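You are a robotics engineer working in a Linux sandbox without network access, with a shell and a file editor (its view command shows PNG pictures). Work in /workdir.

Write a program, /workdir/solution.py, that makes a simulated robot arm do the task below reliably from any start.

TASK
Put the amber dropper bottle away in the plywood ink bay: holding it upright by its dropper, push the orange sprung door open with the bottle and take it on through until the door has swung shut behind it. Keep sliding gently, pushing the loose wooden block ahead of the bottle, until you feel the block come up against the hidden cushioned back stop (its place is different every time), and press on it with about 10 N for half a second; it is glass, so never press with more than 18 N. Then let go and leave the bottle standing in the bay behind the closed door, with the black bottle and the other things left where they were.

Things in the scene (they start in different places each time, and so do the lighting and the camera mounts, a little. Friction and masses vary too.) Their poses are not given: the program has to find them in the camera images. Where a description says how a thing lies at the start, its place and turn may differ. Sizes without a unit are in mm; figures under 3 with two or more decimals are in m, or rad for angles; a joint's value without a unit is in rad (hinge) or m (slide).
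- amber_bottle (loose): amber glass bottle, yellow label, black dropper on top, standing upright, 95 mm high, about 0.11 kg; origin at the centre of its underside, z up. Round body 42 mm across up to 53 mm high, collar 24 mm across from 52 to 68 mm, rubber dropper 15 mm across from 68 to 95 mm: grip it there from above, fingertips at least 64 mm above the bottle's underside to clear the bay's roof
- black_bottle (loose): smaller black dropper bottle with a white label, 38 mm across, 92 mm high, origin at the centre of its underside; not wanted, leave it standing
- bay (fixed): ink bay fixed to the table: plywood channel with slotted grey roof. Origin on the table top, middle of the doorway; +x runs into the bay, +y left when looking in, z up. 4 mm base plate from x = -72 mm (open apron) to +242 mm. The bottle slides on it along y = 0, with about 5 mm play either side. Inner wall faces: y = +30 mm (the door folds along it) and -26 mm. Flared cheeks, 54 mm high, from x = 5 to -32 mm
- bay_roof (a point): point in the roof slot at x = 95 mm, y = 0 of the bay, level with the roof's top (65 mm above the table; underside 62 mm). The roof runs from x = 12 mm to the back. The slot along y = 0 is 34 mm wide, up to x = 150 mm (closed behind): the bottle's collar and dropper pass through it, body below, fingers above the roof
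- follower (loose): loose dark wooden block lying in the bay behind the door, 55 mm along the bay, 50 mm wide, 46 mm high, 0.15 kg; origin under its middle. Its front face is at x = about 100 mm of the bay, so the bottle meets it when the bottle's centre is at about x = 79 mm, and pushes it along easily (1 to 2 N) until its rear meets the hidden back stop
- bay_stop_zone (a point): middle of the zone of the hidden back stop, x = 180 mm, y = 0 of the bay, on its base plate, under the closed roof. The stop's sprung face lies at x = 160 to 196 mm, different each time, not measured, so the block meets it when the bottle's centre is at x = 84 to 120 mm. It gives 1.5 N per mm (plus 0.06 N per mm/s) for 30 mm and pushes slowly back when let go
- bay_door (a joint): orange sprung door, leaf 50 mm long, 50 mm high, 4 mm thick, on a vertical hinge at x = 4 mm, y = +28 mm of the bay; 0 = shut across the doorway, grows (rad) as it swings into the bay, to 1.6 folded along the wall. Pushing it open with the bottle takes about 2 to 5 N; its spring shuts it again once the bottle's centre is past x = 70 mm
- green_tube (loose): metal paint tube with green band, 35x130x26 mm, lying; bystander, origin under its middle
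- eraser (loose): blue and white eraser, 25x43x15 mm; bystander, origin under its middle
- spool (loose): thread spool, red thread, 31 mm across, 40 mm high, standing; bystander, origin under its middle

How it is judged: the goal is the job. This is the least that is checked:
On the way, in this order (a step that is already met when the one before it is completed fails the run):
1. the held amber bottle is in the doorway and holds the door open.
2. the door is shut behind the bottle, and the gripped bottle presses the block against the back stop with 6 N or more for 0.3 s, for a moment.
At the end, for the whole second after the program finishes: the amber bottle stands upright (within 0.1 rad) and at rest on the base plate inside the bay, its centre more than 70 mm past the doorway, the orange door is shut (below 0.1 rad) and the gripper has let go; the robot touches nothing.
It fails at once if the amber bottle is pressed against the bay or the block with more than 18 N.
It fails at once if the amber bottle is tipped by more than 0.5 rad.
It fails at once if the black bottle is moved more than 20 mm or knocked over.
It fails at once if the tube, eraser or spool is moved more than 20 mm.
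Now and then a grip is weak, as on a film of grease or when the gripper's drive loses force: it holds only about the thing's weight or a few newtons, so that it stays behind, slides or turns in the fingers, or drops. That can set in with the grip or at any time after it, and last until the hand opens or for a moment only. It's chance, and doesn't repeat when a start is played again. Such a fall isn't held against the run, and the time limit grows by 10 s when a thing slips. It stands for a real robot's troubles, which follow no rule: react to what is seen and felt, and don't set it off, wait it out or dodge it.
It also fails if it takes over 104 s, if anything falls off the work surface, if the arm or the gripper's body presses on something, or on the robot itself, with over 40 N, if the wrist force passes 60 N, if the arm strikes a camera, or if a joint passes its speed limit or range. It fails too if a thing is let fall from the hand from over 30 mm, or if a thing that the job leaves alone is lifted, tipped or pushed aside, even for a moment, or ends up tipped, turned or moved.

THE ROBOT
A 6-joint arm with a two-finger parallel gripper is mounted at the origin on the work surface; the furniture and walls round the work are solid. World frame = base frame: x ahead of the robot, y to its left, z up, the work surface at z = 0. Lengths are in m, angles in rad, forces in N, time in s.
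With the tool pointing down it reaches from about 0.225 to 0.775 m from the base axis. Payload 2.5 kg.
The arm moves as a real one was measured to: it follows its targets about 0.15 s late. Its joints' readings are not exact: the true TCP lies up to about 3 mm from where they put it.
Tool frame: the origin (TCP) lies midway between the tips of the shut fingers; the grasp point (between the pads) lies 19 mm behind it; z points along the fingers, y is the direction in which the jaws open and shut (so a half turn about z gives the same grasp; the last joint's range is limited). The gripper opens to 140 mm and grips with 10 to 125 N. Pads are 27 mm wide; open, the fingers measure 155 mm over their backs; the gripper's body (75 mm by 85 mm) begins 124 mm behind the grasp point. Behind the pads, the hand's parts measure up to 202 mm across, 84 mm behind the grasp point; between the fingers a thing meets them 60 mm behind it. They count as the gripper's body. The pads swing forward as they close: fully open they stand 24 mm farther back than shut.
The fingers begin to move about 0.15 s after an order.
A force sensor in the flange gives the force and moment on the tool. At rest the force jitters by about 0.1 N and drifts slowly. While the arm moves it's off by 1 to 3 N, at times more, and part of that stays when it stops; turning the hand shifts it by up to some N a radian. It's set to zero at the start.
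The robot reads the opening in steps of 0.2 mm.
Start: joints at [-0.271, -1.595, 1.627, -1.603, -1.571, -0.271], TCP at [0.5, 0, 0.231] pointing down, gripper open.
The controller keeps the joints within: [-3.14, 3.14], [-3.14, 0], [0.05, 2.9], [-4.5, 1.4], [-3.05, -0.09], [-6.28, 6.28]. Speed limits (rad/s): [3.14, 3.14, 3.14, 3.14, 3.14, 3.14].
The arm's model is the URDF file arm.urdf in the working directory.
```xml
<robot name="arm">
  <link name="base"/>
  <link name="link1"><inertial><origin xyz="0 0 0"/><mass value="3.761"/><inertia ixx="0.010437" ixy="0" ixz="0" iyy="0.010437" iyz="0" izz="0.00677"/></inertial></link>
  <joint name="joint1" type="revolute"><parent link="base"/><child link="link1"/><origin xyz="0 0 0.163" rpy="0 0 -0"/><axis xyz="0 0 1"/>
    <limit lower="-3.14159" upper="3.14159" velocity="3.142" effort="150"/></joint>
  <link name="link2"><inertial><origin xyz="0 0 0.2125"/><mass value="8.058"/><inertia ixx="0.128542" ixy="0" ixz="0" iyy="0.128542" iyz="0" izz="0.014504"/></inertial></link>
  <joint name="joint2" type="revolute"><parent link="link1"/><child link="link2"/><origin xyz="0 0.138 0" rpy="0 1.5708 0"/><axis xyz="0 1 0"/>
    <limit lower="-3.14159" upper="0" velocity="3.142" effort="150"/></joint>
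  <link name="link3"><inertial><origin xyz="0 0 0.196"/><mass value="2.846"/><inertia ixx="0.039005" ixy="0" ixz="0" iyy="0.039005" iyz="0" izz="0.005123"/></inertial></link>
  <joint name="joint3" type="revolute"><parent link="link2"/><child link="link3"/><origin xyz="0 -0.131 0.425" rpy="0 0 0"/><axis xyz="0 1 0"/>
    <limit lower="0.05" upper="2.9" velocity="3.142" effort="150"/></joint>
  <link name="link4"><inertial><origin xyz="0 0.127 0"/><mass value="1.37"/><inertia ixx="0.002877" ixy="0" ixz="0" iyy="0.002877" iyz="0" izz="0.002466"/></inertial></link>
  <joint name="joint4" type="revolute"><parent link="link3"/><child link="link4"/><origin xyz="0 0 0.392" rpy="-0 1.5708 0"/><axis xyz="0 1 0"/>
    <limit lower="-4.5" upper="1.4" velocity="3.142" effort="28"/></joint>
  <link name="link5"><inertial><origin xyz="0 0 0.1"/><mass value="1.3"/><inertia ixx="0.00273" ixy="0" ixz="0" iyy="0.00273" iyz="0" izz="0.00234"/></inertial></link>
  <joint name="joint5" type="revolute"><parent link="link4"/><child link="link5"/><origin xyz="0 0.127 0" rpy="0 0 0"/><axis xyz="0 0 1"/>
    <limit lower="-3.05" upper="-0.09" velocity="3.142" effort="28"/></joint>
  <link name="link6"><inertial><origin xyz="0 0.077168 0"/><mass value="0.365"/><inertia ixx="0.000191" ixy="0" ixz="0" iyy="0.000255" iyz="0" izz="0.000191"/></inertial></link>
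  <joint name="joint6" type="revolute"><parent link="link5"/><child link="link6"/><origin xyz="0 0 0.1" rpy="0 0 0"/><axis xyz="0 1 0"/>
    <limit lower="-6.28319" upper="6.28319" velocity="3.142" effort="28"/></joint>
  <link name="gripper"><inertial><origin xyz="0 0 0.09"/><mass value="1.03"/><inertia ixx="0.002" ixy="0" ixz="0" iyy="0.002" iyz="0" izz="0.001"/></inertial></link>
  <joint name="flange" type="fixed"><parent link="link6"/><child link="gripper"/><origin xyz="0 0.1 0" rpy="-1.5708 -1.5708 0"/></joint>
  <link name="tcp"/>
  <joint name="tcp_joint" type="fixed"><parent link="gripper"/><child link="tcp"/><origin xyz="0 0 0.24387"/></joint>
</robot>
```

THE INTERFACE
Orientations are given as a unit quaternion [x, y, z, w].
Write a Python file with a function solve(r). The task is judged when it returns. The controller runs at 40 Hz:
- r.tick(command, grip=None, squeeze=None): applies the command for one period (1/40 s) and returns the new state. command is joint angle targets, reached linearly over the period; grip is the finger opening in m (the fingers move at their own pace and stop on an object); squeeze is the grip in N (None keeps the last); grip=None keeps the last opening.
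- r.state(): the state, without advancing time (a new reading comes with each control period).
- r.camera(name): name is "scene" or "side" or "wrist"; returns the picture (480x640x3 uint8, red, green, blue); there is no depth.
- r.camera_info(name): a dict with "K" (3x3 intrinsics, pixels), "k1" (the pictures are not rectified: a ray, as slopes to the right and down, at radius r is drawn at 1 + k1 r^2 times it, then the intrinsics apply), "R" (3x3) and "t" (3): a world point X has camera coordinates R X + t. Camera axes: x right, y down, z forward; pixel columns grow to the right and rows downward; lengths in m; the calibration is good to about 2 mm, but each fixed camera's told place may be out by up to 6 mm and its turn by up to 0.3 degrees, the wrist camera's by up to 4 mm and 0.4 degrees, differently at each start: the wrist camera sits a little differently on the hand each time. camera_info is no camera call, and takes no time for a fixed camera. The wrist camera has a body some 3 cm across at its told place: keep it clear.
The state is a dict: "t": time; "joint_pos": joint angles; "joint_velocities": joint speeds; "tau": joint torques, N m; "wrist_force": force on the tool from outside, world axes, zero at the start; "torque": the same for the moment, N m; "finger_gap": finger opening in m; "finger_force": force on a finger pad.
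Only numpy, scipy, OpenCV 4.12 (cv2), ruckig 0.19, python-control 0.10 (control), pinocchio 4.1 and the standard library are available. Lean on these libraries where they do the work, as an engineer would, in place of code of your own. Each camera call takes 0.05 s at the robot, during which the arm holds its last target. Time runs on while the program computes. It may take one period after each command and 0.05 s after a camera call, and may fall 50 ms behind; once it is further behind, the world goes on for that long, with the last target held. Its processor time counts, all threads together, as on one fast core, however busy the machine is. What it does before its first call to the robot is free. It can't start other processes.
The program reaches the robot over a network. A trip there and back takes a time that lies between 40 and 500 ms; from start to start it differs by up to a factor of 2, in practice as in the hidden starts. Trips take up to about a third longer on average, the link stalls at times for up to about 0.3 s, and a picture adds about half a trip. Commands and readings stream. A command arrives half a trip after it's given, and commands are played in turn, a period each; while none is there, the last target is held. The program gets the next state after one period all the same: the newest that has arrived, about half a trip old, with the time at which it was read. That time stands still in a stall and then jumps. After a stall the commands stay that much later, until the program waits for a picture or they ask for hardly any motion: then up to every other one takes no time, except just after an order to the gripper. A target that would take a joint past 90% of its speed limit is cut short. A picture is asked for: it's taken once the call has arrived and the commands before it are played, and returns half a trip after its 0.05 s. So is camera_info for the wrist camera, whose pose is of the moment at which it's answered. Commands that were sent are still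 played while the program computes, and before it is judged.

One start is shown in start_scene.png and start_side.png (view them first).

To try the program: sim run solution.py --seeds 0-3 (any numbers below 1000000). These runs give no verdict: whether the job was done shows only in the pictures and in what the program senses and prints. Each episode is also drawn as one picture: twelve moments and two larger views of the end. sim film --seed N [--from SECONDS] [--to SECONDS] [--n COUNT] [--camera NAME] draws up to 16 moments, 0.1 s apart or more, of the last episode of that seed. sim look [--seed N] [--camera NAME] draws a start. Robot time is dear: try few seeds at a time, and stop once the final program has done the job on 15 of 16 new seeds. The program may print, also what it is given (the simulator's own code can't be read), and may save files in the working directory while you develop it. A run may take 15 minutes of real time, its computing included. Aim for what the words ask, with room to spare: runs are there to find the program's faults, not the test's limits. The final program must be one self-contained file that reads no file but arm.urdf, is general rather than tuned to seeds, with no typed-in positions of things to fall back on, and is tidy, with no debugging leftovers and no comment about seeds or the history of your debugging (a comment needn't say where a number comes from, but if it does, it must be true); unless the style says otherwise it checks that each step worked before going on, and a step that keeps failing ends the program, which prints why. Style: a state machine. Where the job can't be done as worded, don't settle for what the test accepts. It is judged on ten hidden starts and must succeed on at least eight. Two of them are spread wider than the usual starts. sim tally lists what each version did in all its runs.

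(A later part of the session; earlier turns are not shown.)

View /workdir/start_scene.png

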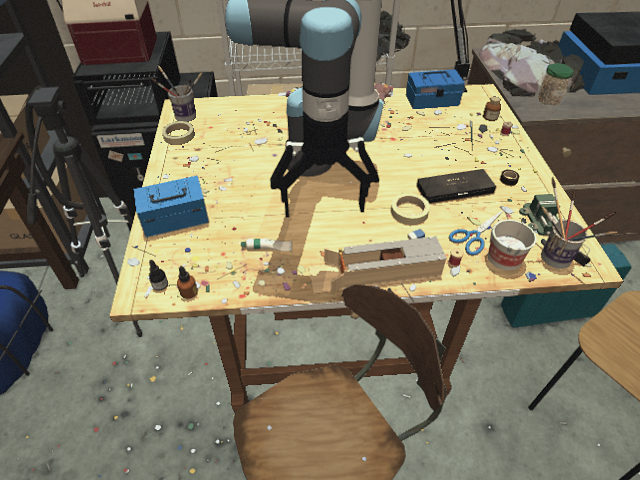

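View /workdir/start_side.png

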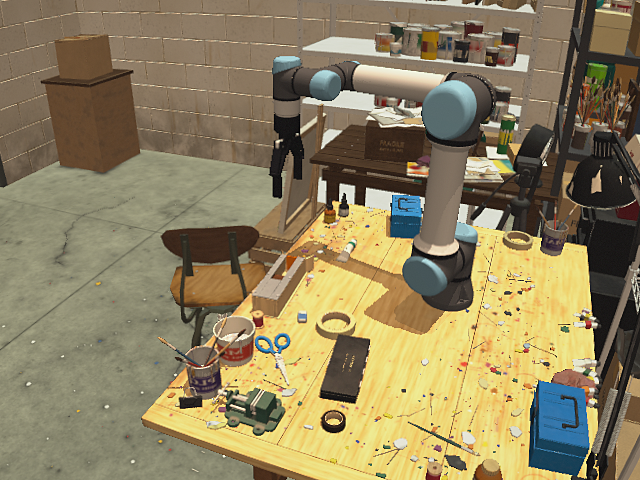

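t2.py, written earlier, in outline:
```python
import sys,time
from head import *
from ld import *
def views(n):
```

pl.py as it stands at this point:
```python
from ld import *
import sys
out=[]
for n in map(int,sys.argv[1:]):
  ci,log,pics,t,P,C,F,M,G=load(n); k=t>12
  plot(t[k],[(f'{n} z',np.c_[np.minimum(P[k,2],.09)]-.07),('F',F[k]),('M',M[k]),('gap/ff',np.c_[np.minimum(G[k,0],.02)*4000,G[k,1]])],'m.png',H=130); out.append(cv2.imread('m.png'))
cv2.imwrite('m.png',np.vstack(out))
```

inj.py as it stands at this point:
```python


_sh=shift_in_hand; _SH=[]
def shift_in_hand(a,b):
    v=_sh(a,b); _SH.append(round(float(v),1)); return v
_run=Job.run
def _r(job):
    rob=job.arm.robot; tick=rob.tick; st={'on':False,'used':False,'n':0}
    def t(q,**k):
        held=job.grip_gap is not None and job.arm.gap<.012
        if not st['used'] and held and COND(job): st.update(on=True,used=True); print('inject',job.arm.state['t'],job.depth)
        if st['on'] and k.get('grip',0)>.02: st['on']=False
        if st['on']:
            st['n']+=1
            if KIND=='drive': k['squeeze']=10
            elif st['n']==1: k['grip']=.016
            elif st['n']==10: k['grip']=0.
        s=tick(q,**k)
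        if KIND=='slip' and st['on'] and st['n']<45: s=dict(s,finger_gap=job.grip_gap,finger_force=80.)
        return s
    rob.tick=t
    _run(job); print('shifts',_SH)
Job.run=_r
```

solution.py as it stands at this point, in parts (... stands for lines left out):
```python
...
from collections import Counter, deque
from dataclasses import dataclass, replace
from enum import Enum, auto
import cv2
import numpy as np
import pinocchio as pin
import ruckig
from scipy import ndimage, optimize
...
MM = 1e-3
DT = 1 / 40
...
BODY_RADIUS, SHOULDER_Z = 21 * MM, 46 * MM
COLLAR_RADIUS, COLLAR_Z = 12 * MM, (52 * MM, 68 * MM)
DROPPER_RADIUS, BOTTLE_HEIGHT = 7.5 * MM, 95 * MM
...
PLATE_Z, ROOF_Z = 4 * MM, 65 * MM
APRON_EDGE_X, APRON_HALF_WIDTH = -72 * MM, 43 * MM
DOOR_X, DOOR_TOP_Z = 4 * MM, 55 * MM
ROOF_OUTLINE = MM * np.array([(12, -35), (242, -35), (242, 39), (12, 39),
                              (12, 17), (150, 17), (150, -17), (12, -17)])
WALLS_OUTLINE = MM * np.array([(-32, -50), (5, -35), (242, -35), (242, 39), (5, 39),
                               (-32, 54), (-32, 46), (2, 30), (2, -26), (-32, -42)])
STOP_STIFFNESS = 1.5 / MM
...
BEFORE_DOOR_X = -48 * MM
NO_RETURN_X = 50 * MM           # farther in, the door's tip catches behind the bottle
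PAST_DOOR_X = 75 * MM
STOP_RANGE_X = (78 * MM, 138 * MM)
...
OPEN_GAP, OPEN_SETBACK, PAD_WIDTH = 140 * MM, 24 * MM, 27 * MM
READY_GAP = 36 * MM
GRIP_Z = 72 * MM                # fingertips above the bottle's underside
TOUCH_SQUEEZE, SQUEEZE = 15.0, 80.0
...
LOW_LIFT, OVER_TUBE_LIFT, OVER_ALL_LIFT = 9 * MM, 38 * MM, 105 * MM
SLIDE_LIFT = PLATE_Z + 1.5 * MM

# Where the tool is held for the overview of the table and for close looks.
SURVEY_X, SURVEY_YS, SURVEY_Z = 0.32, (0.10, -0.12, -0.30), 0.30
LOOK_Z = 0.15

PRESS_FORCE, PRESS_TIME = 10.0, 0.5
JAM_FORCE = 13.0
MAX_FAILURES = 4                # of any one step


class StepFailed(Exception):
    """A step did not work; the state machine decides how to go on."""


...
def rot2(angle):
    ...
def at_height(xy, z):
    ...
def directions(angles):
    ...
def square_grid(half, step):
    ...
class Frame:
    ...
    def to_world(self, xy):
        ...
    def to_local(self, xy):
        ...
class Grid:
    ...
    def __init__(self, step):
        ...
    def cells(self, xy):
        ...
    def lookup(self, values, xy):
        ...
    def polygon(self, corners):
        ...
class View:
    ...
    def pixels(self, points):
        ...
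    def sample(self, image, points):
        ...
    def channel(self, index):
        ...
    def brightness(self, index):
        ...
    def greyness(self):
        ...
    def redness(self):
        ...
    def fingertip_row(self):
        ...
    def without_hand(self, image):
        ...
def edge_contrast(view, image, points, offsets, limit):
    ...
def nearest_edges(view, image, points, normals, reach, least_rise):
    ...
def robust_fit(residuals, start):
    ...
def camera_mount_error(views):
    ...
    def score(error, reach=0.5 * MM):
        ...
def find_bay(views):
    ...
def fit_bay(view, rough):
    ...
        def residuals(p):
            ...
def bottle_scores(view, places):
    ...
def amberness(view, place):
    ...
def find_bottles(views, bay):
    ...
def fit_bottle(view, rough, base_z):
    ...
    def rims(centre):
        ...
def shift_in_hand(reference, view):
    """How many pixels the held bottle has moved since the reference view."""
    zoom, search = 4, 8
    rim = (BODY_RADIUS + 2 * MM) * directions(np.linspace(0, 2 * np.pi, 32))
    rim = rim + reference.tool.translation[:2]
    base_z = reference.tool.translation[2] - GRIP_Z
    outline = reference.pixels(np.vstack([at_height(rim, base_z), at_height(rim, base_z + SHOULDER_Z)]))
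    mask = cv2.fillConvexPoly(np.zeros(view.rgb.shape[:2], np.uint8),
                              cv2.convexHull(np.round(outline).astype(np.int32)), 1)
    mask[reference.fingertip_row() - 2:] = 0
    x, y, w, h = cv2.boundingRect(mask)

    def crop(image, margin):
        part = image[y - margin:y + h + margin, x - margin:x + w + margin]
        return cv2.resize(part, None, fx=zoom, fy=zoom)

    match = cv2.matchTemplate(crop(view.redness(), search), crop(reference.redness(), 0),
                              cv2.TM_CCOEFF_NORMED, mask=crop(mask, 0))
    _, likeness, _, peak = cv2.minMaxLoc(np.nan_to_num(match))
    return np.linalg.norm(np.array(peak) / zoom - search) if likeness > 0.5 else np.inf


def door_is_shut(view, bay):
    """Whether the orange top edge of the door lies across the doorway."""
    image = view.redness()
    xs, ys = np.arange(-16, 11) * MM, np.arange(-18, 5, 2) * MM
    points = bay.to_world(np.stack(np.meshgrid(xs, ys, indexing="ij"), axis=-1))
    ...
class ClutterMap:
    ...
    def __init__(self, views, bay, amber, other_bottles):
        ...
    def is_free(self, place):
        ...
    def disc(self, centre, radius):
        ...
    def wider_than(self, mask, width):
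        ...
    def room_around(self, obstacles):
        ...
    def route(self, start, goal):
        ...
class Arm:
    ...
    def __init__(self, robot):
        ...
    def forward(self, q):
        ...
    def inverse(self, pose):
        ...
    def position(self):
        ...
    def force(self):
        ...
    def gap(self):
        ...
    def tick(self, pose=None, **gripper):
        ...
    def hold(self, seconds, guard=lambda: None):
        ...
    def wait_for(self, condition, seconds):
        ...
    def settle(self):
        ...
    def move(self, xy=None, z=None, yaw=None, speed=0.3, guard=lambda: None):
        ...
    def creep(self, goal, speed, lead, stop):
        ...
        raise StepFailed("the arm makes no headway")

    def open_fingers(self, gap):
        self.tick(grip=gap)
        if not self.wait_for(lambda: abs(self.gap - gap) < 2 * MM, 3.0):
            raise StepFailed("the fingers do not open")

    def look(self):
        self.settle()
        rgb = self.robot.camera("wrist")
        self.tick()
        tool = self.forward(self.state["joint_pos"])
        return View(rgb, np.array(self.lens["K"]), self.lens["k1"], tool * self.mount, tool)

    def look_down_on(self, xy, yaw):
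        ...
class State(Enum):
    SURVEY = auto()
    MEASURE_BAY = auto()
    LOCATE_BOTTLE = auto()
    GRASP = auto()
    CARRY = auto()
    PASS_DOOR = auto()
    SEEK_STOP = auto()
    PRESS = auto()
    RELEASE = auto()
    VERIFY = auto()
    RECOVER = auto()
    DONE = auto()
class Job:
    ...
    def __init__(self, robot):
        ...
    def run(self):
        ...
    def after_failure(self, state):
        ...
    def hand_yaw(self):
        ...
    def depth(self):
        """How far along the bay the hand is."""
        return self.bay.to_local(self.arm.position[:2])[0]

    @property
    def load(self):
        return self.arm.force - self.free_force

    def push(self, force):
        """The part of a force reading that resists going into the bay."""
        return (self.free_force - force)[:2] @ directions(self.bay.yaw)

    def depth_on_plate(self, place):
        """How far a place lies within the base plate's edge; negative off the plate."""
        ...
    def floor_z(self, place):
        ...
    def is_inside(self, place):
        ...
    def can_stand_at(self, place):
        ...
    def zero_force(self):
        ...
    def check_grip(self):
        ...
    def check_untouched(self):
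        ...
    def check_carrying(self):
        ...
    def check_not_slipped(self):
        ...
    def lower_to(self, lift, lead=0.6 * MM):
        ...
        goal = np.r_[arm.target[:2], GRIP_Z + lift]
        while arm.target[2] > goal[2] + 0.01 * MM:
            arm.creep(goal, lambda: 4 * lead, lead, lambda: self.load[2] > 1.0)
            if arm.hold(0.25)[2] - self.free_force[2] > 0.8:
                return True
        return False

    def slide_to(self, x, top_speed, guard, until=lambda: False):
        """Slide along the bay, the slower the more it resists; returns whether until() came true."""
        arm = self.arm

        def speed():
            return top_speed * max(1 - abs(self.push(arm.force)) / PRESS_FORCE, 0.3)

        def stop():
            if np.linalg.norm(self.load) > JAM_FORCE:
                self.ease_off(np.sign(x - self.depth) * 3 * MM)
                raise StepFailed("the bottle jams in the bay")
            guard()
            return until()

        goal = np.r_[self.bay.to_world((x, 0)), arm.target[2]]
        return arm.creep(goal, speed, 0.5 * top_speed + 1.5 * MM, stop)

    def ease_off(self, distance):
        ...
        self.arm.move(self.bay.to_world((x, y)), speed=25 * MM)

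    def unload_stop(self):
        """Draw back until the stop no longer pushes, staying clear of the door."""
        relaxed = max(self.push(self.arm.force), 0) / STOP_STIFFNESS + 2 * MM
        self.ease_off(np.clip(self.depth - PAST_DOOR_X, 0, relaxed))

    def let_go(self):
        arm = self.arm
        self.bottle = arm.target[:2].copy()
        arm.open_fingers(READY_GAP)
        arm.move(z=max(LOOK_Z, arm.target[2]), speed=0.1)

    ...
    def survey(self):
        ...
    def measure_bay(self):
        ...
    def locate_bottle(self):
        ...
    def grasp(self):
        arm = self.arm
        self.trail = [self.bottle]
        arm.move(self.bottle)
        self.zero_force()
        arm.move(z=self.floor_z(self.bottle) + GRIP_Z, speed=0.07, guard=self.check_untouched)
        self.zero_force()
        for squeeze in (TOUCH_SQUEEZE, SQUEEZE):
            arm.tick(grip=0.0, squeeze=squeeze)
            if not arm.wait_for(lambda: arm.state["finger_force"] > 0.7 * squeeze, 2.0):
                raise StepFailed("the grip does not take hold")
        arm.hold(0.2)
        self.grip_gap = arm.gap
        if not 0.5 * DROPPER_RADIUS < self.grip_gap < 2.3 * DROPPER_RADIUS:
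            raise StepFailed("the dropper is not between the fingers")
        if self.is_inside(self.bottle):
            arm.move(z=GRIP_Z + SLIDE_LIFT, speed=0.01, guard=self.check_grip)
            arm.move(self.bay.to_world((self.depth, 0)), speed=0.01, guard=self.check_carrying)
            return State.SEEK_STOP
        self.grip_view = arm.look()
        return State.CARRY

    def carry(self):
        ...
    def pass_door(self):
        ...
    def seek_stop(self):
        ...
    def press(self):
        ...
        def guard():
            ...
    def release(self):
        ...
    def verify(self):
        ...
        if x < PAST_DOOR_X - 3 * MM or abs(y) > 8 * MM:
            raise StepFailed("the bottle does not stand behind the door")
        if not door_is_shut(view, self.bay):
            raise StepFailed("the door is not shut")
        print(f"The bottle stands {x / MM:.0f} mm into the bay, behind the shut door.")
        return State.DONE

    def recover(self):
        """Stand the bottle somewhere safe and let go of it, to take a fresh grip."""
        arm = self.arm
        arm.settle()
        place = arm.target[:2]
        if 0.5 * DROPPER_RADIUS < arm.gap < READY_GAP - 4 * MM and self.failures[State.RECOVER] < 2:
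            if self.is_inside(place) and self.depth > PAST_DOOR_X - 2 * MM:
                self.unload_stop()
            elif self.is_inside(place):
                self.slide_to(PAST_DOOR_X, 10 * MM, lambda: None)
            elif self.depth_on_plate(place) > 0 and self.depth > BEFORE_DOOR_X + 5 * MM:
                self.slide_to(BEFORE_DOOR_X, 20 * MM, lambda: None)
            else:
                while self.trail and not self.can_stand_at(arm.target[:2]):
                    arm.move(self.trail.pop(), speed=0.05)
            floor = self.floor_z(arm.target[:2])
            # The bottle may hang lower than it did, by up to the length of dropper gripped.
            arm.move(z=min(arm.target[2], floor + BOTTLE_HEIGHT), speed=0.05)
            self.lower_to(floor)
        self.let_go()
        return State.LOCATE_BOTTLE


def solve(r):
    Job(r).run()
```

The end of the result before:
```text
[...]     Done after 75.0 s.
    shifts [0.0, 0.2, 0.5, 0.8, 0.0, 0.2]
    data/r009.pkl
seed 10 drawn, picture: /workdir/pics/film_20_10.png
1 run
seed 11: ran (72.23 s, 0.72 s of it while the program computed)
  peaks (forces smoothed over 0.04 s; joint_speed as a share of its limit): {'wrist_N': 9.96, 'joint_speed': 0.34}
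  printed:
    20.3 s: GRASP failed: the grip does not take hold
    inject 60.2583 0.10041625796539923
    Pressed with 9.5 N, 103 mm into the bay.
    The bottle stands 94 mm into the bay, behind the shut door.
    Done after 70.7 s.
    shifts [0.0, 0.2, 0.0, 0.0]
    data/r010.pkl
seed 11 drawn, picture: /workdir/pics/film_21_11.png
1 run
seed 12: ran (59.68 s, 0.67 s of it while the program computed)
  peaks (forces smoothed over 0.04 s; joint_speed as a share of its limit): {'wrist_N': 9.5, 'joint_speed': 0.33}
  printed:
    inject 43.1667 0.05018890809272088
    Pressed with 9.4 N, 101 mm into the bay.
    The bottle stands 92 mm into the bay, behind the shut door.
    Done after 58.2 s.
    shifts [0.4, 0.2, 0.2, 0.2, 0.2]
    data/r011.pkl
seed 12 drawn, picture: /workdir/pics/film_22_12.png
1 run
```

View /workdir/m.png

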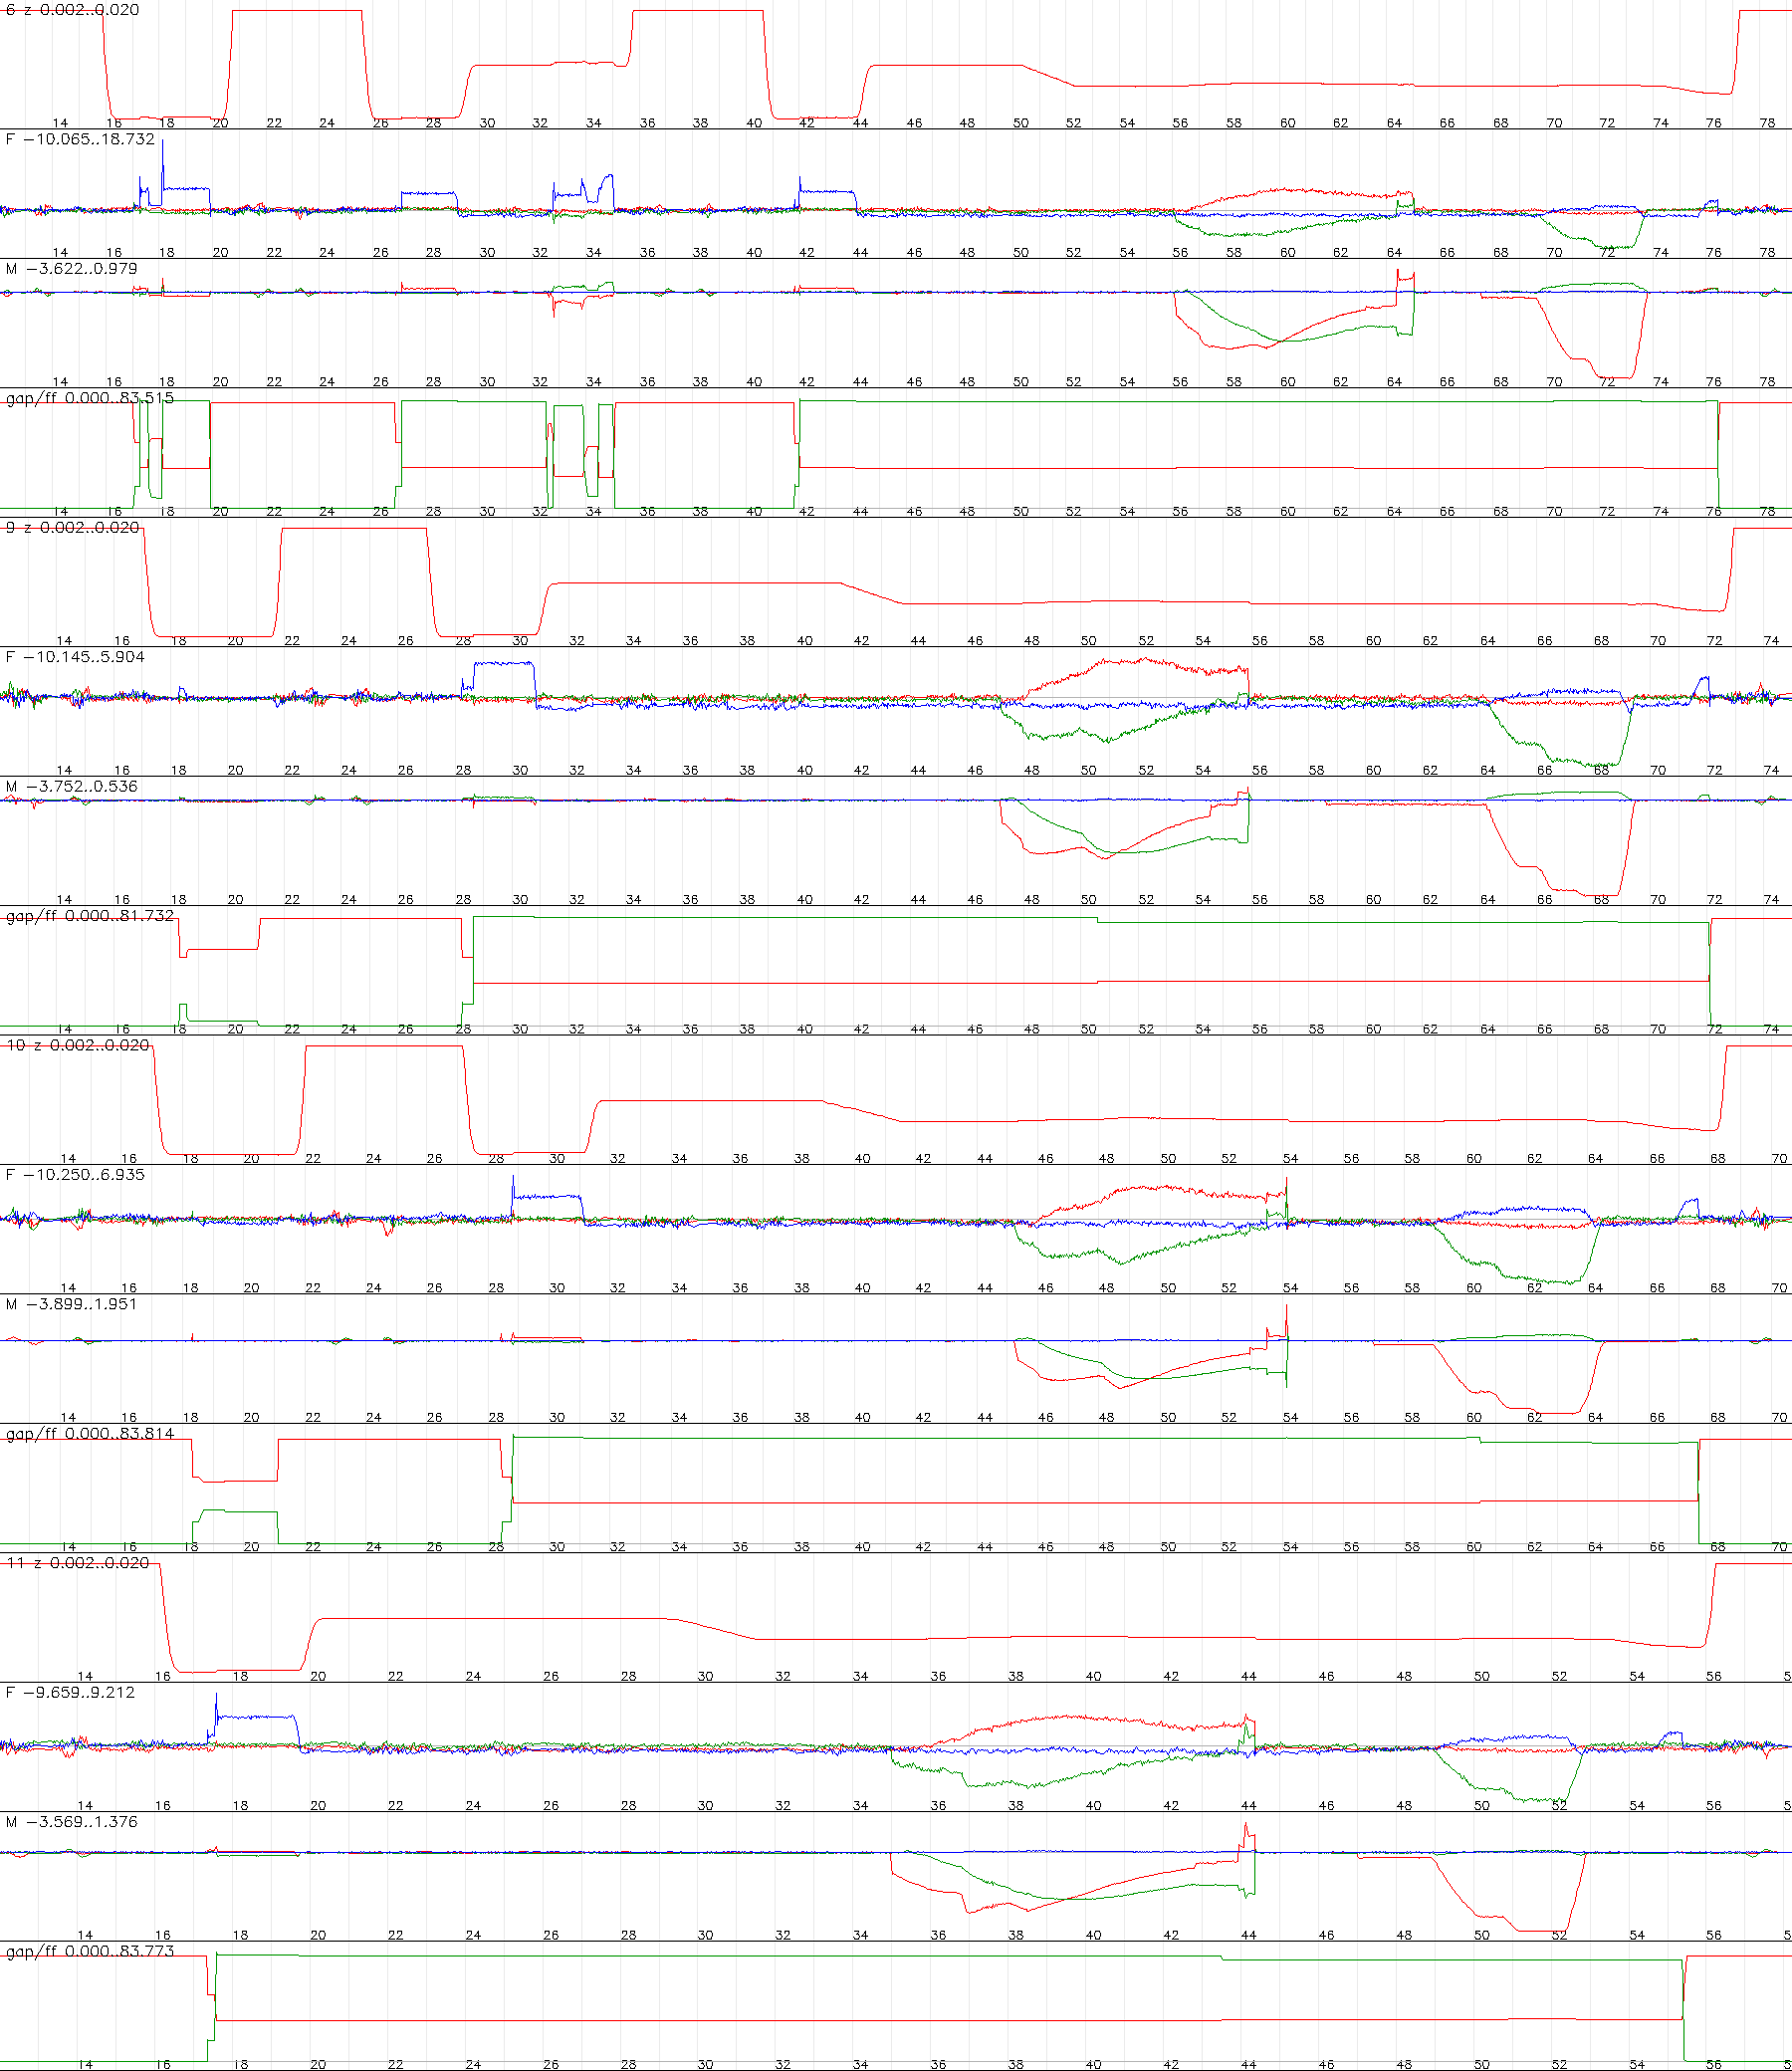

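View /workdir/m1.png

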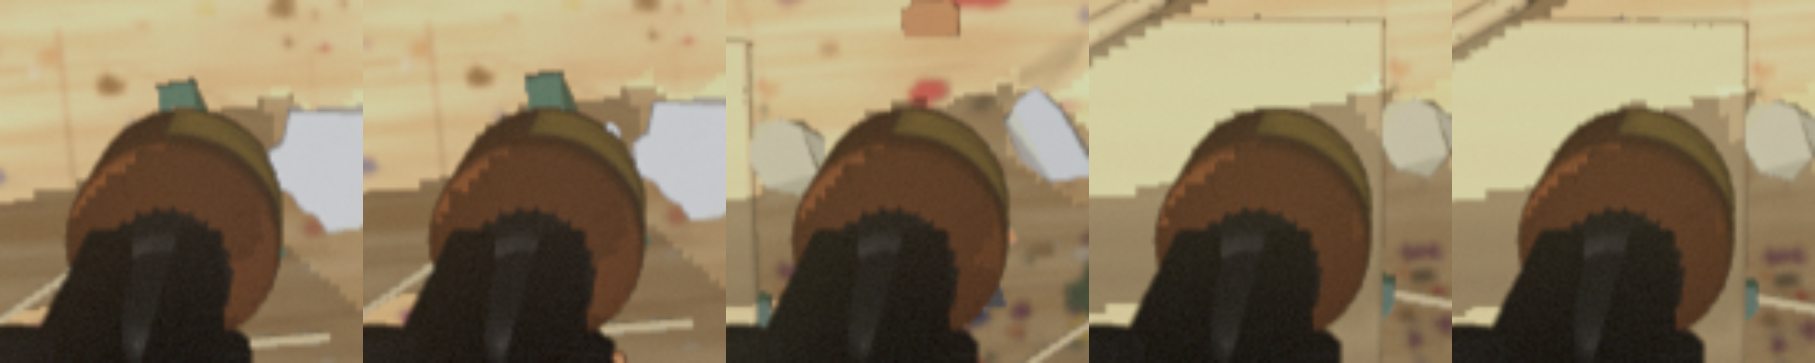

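```bash
cd /workdir; python3 - <<'E'
s=open('solution.py').read()
def rep(a,b):
    global s
    assert s.count(a)==1,a
    s=s.replace(a,b)
rep("rim = (BODY_RADIUS + 2 * MM) *","rim = (BODY_RADIUS + 0.5 * MM) *")
rep('''    def crop(image, margin):
        part = image[y - margin:y + h + margin, x - margin:x + w + margin]
        return cv2.resize(part, None, fx=zoom, fy=zoom)

    match = cv2.matchTemplate(crop(view.redness(), search), crop(reference.redness(), 0),
                              cv2.TM_CCOEFF_NORMED, mask=crop(mask, 0))
''','''    def crop(image, margin):
        part = image[y - margin:y + h + margin, x - margin:x + w + margin]
        return cv2.resize(part, None, fx=zoom, fy=zoom)

    # Colours beyond the bottle's own range belong to paint on the table behind it.
    before, after = reference.redness(), view.redness()
    low, high = map(float, np.percentile(before[mask > 0], (15, 70)))
    match = cv2.matchTemplate(crop(after.clip(low, high), search), crop(before.clip(low, high), 0),
                              cv2.TM_CCOEFF_NORMED, mask=crop(mask, 0))
''')
rep("MAX_FAILURES = 4 ","MAX_FAILURES = 5 ")
rep("0.7 * squeeze, 2.0)","0.7 * squeeze, 1.5)")
rep('''        if not 0.5 * DROPPER_RADIUS < self.grip_gap < 2.3 * DROPPER_RADIUS:
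''','''        if not self.dropper_in_fingers:
''')
rep('''    def push(self, force):''','''    @property
    def dropper_in_fingers(self):
        return 0.5 * DROPPER_RADIUS < self.arm.gap < 2.6 * DROPPER_RADIUS

    def push(self, force):''')
i=s.index("    def recover(self)"); j=s.index("def solve")
s=s[:i]+'''    def recover(self):
        """Stand the bottle somewhere safe and let go of it, to take a fresh grip."""
        arm = self.arm
        arm.settle()
        squeezed = 0.5 * DROPPER_RADIUS < arm.gap < READY_GAP - 4 * MM
        if squeezed and self.failures[State.RECOVER] < 2:
            unmoved = np.linalg.norm(arm.target[:2] - self.bottle) < 1 * MM and self.dropper_in_fingers
            self.go_where_it_can_stand()
            floor = self.floor_z(arm.target[:2])
            # The bottle may hang lower than it did, by up to the length of dropper gripped.
            arm.move(z=min(arm.target[2], floor + BOTTLE_HEIGHT), speed=0.05)
            self.lower_to(floor)
            if unmoved and self.failures.total() < 3:
                arm.open_fingers(READY_GAP)
                return State.GRASP
        self.let_go()
        return State.LOCATE_BOTTLE


'''+s[j:]
rep('''    def let_go(self):''','''    def go_where_it_can_stand(self):
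        """Take the bottle clear of the stop, the door, the apron's edge and the clutter."""
        arm = self.arm
        place = arm.target[:2]
        if self.is_inside(place) and self.depth > PAST_DOOR_X - 2 * MM:
            self.unload_stop()
        elif self.is_inside(place):
            self.slide_to(PAST_DOOR_X, 10 * MM)
        elif self.depth_on_plate(place) > 0 and self.depth > BEFORE_DOOR_X + 5 * MM:
            self.slide_to(BEFORE_DOOR_X, 20 * MM)
        else:
            while self.trail and not self.can_stand_at(arm.target[:2]):
                arm.move(self.trail.pop(), speed=0.05)

    def let_go(self):''')
rep("top_speed, guard, until","top_speed, guard=lambda: None, until")
rep("        arm.move(self.bottle)\n        self.zero_force()\n","        arm.move(self.bottle)\n        self.zero_force()\n")
open('solution.py','w').write(s)
s=open('inj.py').read().replace("k['squeeze']=10","k['grip']=.0135")
open('inj.py','w').write(s)
E
cp solution.py head.py; python3 -c "
from t2 import *
for n in (2,4,5,7,8,9,10,11):
    V=views(n); H=[v for v in V if abs(v.tool.translation[2]-.072)<.001]; i=V.index(H[-1]) if 0 else [k for k,v in enumerate(V) if v is H[-1]][0]
    print(n,[round(float(shift_in_hand(V[i],v)),1) for v in V[i+1:-2]])
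"
go(){ (cat solution.py; echo "KIND='$2'; COND=lambda j: $3"; cat inj.py rec.py) > dev.py; sim run dev.py --seeds $1; }
go 13 drive "j.depth>.008"; go 15 drive "j.depth>.08 and j.push(j.arm.force)>6.5"; go 16 drive "j.depth>.05"; go 17 slip "j.arm.position[2]>.0795"; python3 pl.py 12 13 14 15
```

View /workdir/m.png

```text
2 [0.0, 0.0, 0.4, 0.4]
4 [0.2, 0.2, 0.2, 0.2, 0.8, 0.2, 0.2]
5 [0.0, 0.5, 0.5, 0.5]
7 [0.0, 0.2, 0.0, 0.2]
8 [0.0, 0.2, 0.2, 0.0, 0.0]
9 [0.0, 0.0, 0.0, 0.5, 0.0, 0.2]
10 [0.0, 0.2, 0.0, 0.0]
11 [0.0, 0.0, 0.2, 0.4, 0.2]
seed 13: ran (90.47 s, 0.75 s of it while the program computed)
  peaks (forces smoothed over 0.04 s; joint_speed as a share of its limit): {'wrist_N': 10.31, 'joint_speed': 0.34}
  printed:
    inject 37.2583 0.00812261858367968
    37.8 s: PASS_DOOR failed: the grip has given way
    Pressed with 10.0 N, 101 mm into the bay.
    The bottle stands 92 mm into the bay, behind the shut door.
    Done after 88.9 s.
    shifts [0.0, 0.0, 0.0, 0.0, 0.0, 0.0, 0.0]
    data/r012.pkl
seed 13 drawn, picture: /workdir/pics/film_23_13.png
1 run
seed 15: ran (83.18 s, 0.71 s of it while the program computed)
  peaks (forces smoothed over 0.04 s; joint_speed as a share of its limit): {'wrist_N': 9.73, 'joint_speed': 0.33}
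  printed:
    inject 55.5833 0.10724117990570127
    56.1 s: PRESS failed: the grip has given way
    Pressed with 9.7 N, 110 mm into the bay.
    The bottle stands 101 mm into the bay, behind the shut door.
    Done after 81.6 s.
    shifts [0.0, 0.5, 0.2, 0.2, 0.2]
    data/r013.pkl
seed 15 drawn, picture: /workdir/pics/film_24_15.png
1 run
seed 16: ran (81.77 s, 0.74 s of it while the program computed)
  peaks (forces smoothed over 0.04 s; joint_speed as a share of its limit): {'wrist_N': 9.62, 'joint_speed': 0.34}
  printed:
    20.0 s: GRASP failed: the grip does not take hold
    inject 48.3667 0.05018770427127435
    49.0 s: PASS_DOOR failed: the grip has given way
    Pressed with 9.7 N, 128 mm into the bay.
    The bottle stands 119 mm into the bay, behind the shut door.
    Done after 80.2 s.
    shifts [0.0, 0.4, 0.5, 0.4, 0.5]
    data/r014.pkl
seed 16 drawn, picture: /workdir/pics/film_25_16.png
1 run
seed 17: ran (74.57 s, 0.69 s of it while the program computed)
  peaks (forces smoothed over 0.04 s; joint_speed as a share of its limit): {'wrist_N': 11.26, 'joint_speed': 0.34}
  printed:
    18.0 s: GRASP failed: the grip does not take hold
    inject 22.3917 -0.14557834212712445
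    23.3 s: CARRY failed: something is in the way
    Pressed with 9.8 N, 119 mm into the bay.
    The bottle stands 111 mm into the bay, behind the shut door.
    Done after 73.1 s.
    shifts [0.6, 0.2, 0.0, 0.0, 0.0]
    data/r015.pkl
seed 17 drawn, picture: /workdir/pics/film_26_17.png
1 run
```

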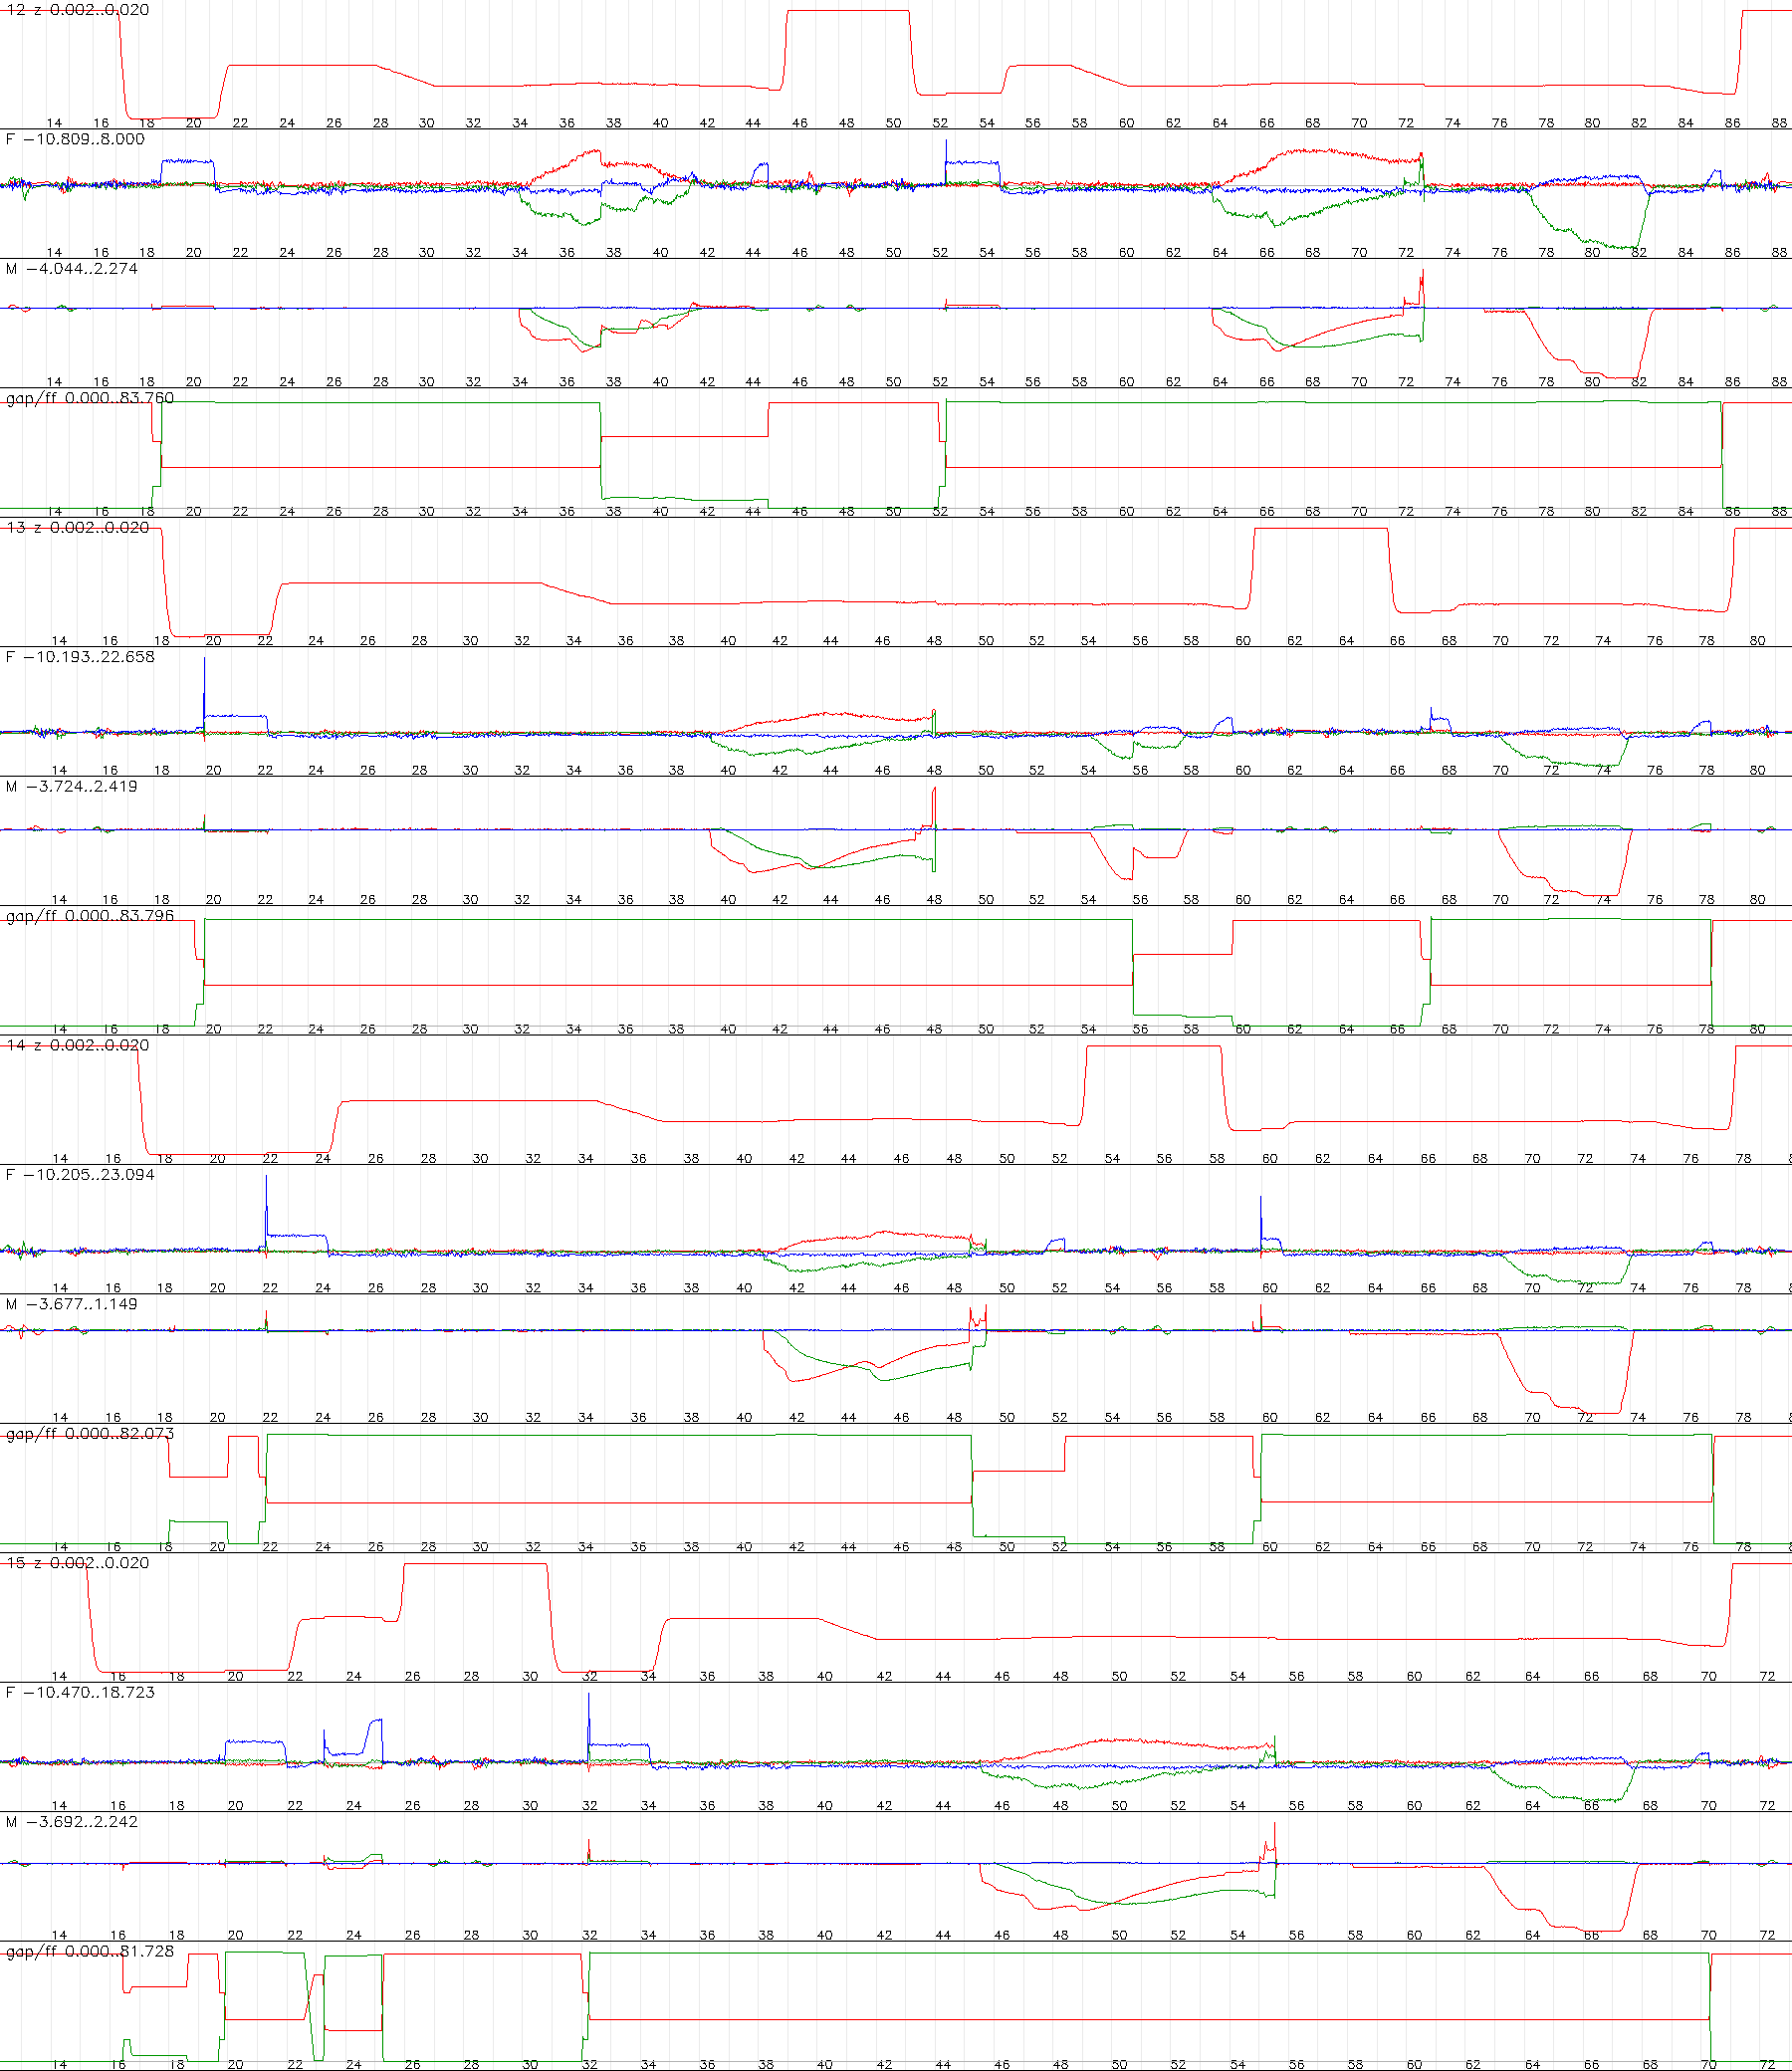

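```bash
cd /workdir; python3 - <<'E'
s=open('solution.py').read()
def rep(a,b):
    global s
    assert s.count(a)==1,a
    s=s.replace(a,b)
rep('''        for squeeze in (TOUCH_SQUEEZE, SQUEEZE):
            arm.tick(grip=0.0, squeeze=squeeze)
            if not arm.wait_for(lambda: arm.state["finger_force"] > 0.7 * squeeze, 1.5):
                raise StepFailed("the grip does not take hold")
''','''        arm.close_fingers()
''')
rep('''    def look(self):''','''    def close_fingers(self):
        """Touch, then tighten by degrees: the pads swing forward, and a jolt would go into the glass."""
        for squeezes in ([TOUCH_SQUEEZE], np.linspace(TOUCH_SQUEEZE, SQUEEZE, 24)):
            for squeeze in squeezes:
                self.tick(grip=0.0, squeeze=squeeze)
            if not self.wait_for(lambda: self.state["finger_force"] > 0.85 * squeezes[-1], 1.5):
                raise StepFailed("the grip does not take hold")

    def look(self):''')
rep('''        arm = self.arm
        self.zero_force()
        goal = np.r_[arm.target[:2], GRIP_Z + lift]
''','''        arm = self.arm
        hanging = self.free_force[2]
        self.zero_force()
        if self.free_force[2] > hanging + 2.5:
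            return True
        goal = np.r_[arm.target[:2], GRIP_Z + lift]
''')
open('solution.py','w').write(s)
s=open('inj.py').read().replace("elif st['n']==10:","elif st['n']==10 and KIND=='slip':").replace("if KIND=='slip' and st['on'] and st['n']<45:","if st['on'] and (KIND=='grease' or KIND=='slip' and st['n']<45):")
open('inj.py','w').write(s)
E
go(){ (cat solution.py; echo "KIND='$2'; COND=lambda j: $3"; echo "$4"; cat inj.py rec.py) > dev.py; sim run dev.py --seeds $1; }
go 18 grease "j.grip_view is not None"; go 19 drive "False" "_i=ClutterMap.__init__
def _j(s,*a): _i(s,*a); print(s.lifts); s.lifts=[OVER_TUBE_LIFT]
ClutterMap.__init__=_j"; python3 pl.py 16 17
```

View /workdir/m.png

```text
seed 18: ran (80.38 s, 0.77 s of it while the program computed)
  peaks (forces smoothed over 0.04 s; joint_speed as a share of its limit): {'wrist_N': 9.51, 'joint_speed': 0.34}
  printed:
    inject 20.2 -0.3154935533966773
    21.5 s: CARRY failed: the bottle has slipped in the fingers
    Pressed with 9.5 N, 117 mm into the bay.
    The bottle stands 109 mm into the bay, behind the shut door.
    Done after 78.9 s.
    shifts [3.0, 0.2, 0.2, 0.2, 0.6, 0.6, 0.4, 0.4, 0.2]
    data/r016.pkl
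seed 18 drawn, picture: /workdir/pics/film_27_18.png
1 run
seed 19: ran (73.69 s, 0.79 s of it while the program computed)
  peaks (forces smoothed over 0.04 s; joint_speed as a share of its limit): {'wrist_N': 10.02, 'joint_speed': 0.34}
  printed:
    [0.009000000000000001, 0.038]
    21.3 s: GRASP failed: the grip does not take hold
    Pressed with 9.5 N, 117 mm into the bay.
    The bottle stands 108 mm into the bay, behind the shut door.
    Done after 72.1 s.
    shifts [0.2, 0.2, 0.2, 0.4, 0.2, 0.2]
    data/r017.pkl
seed 19 drawn, picture: /workdir/pics/film_28_19.png
1 run
```

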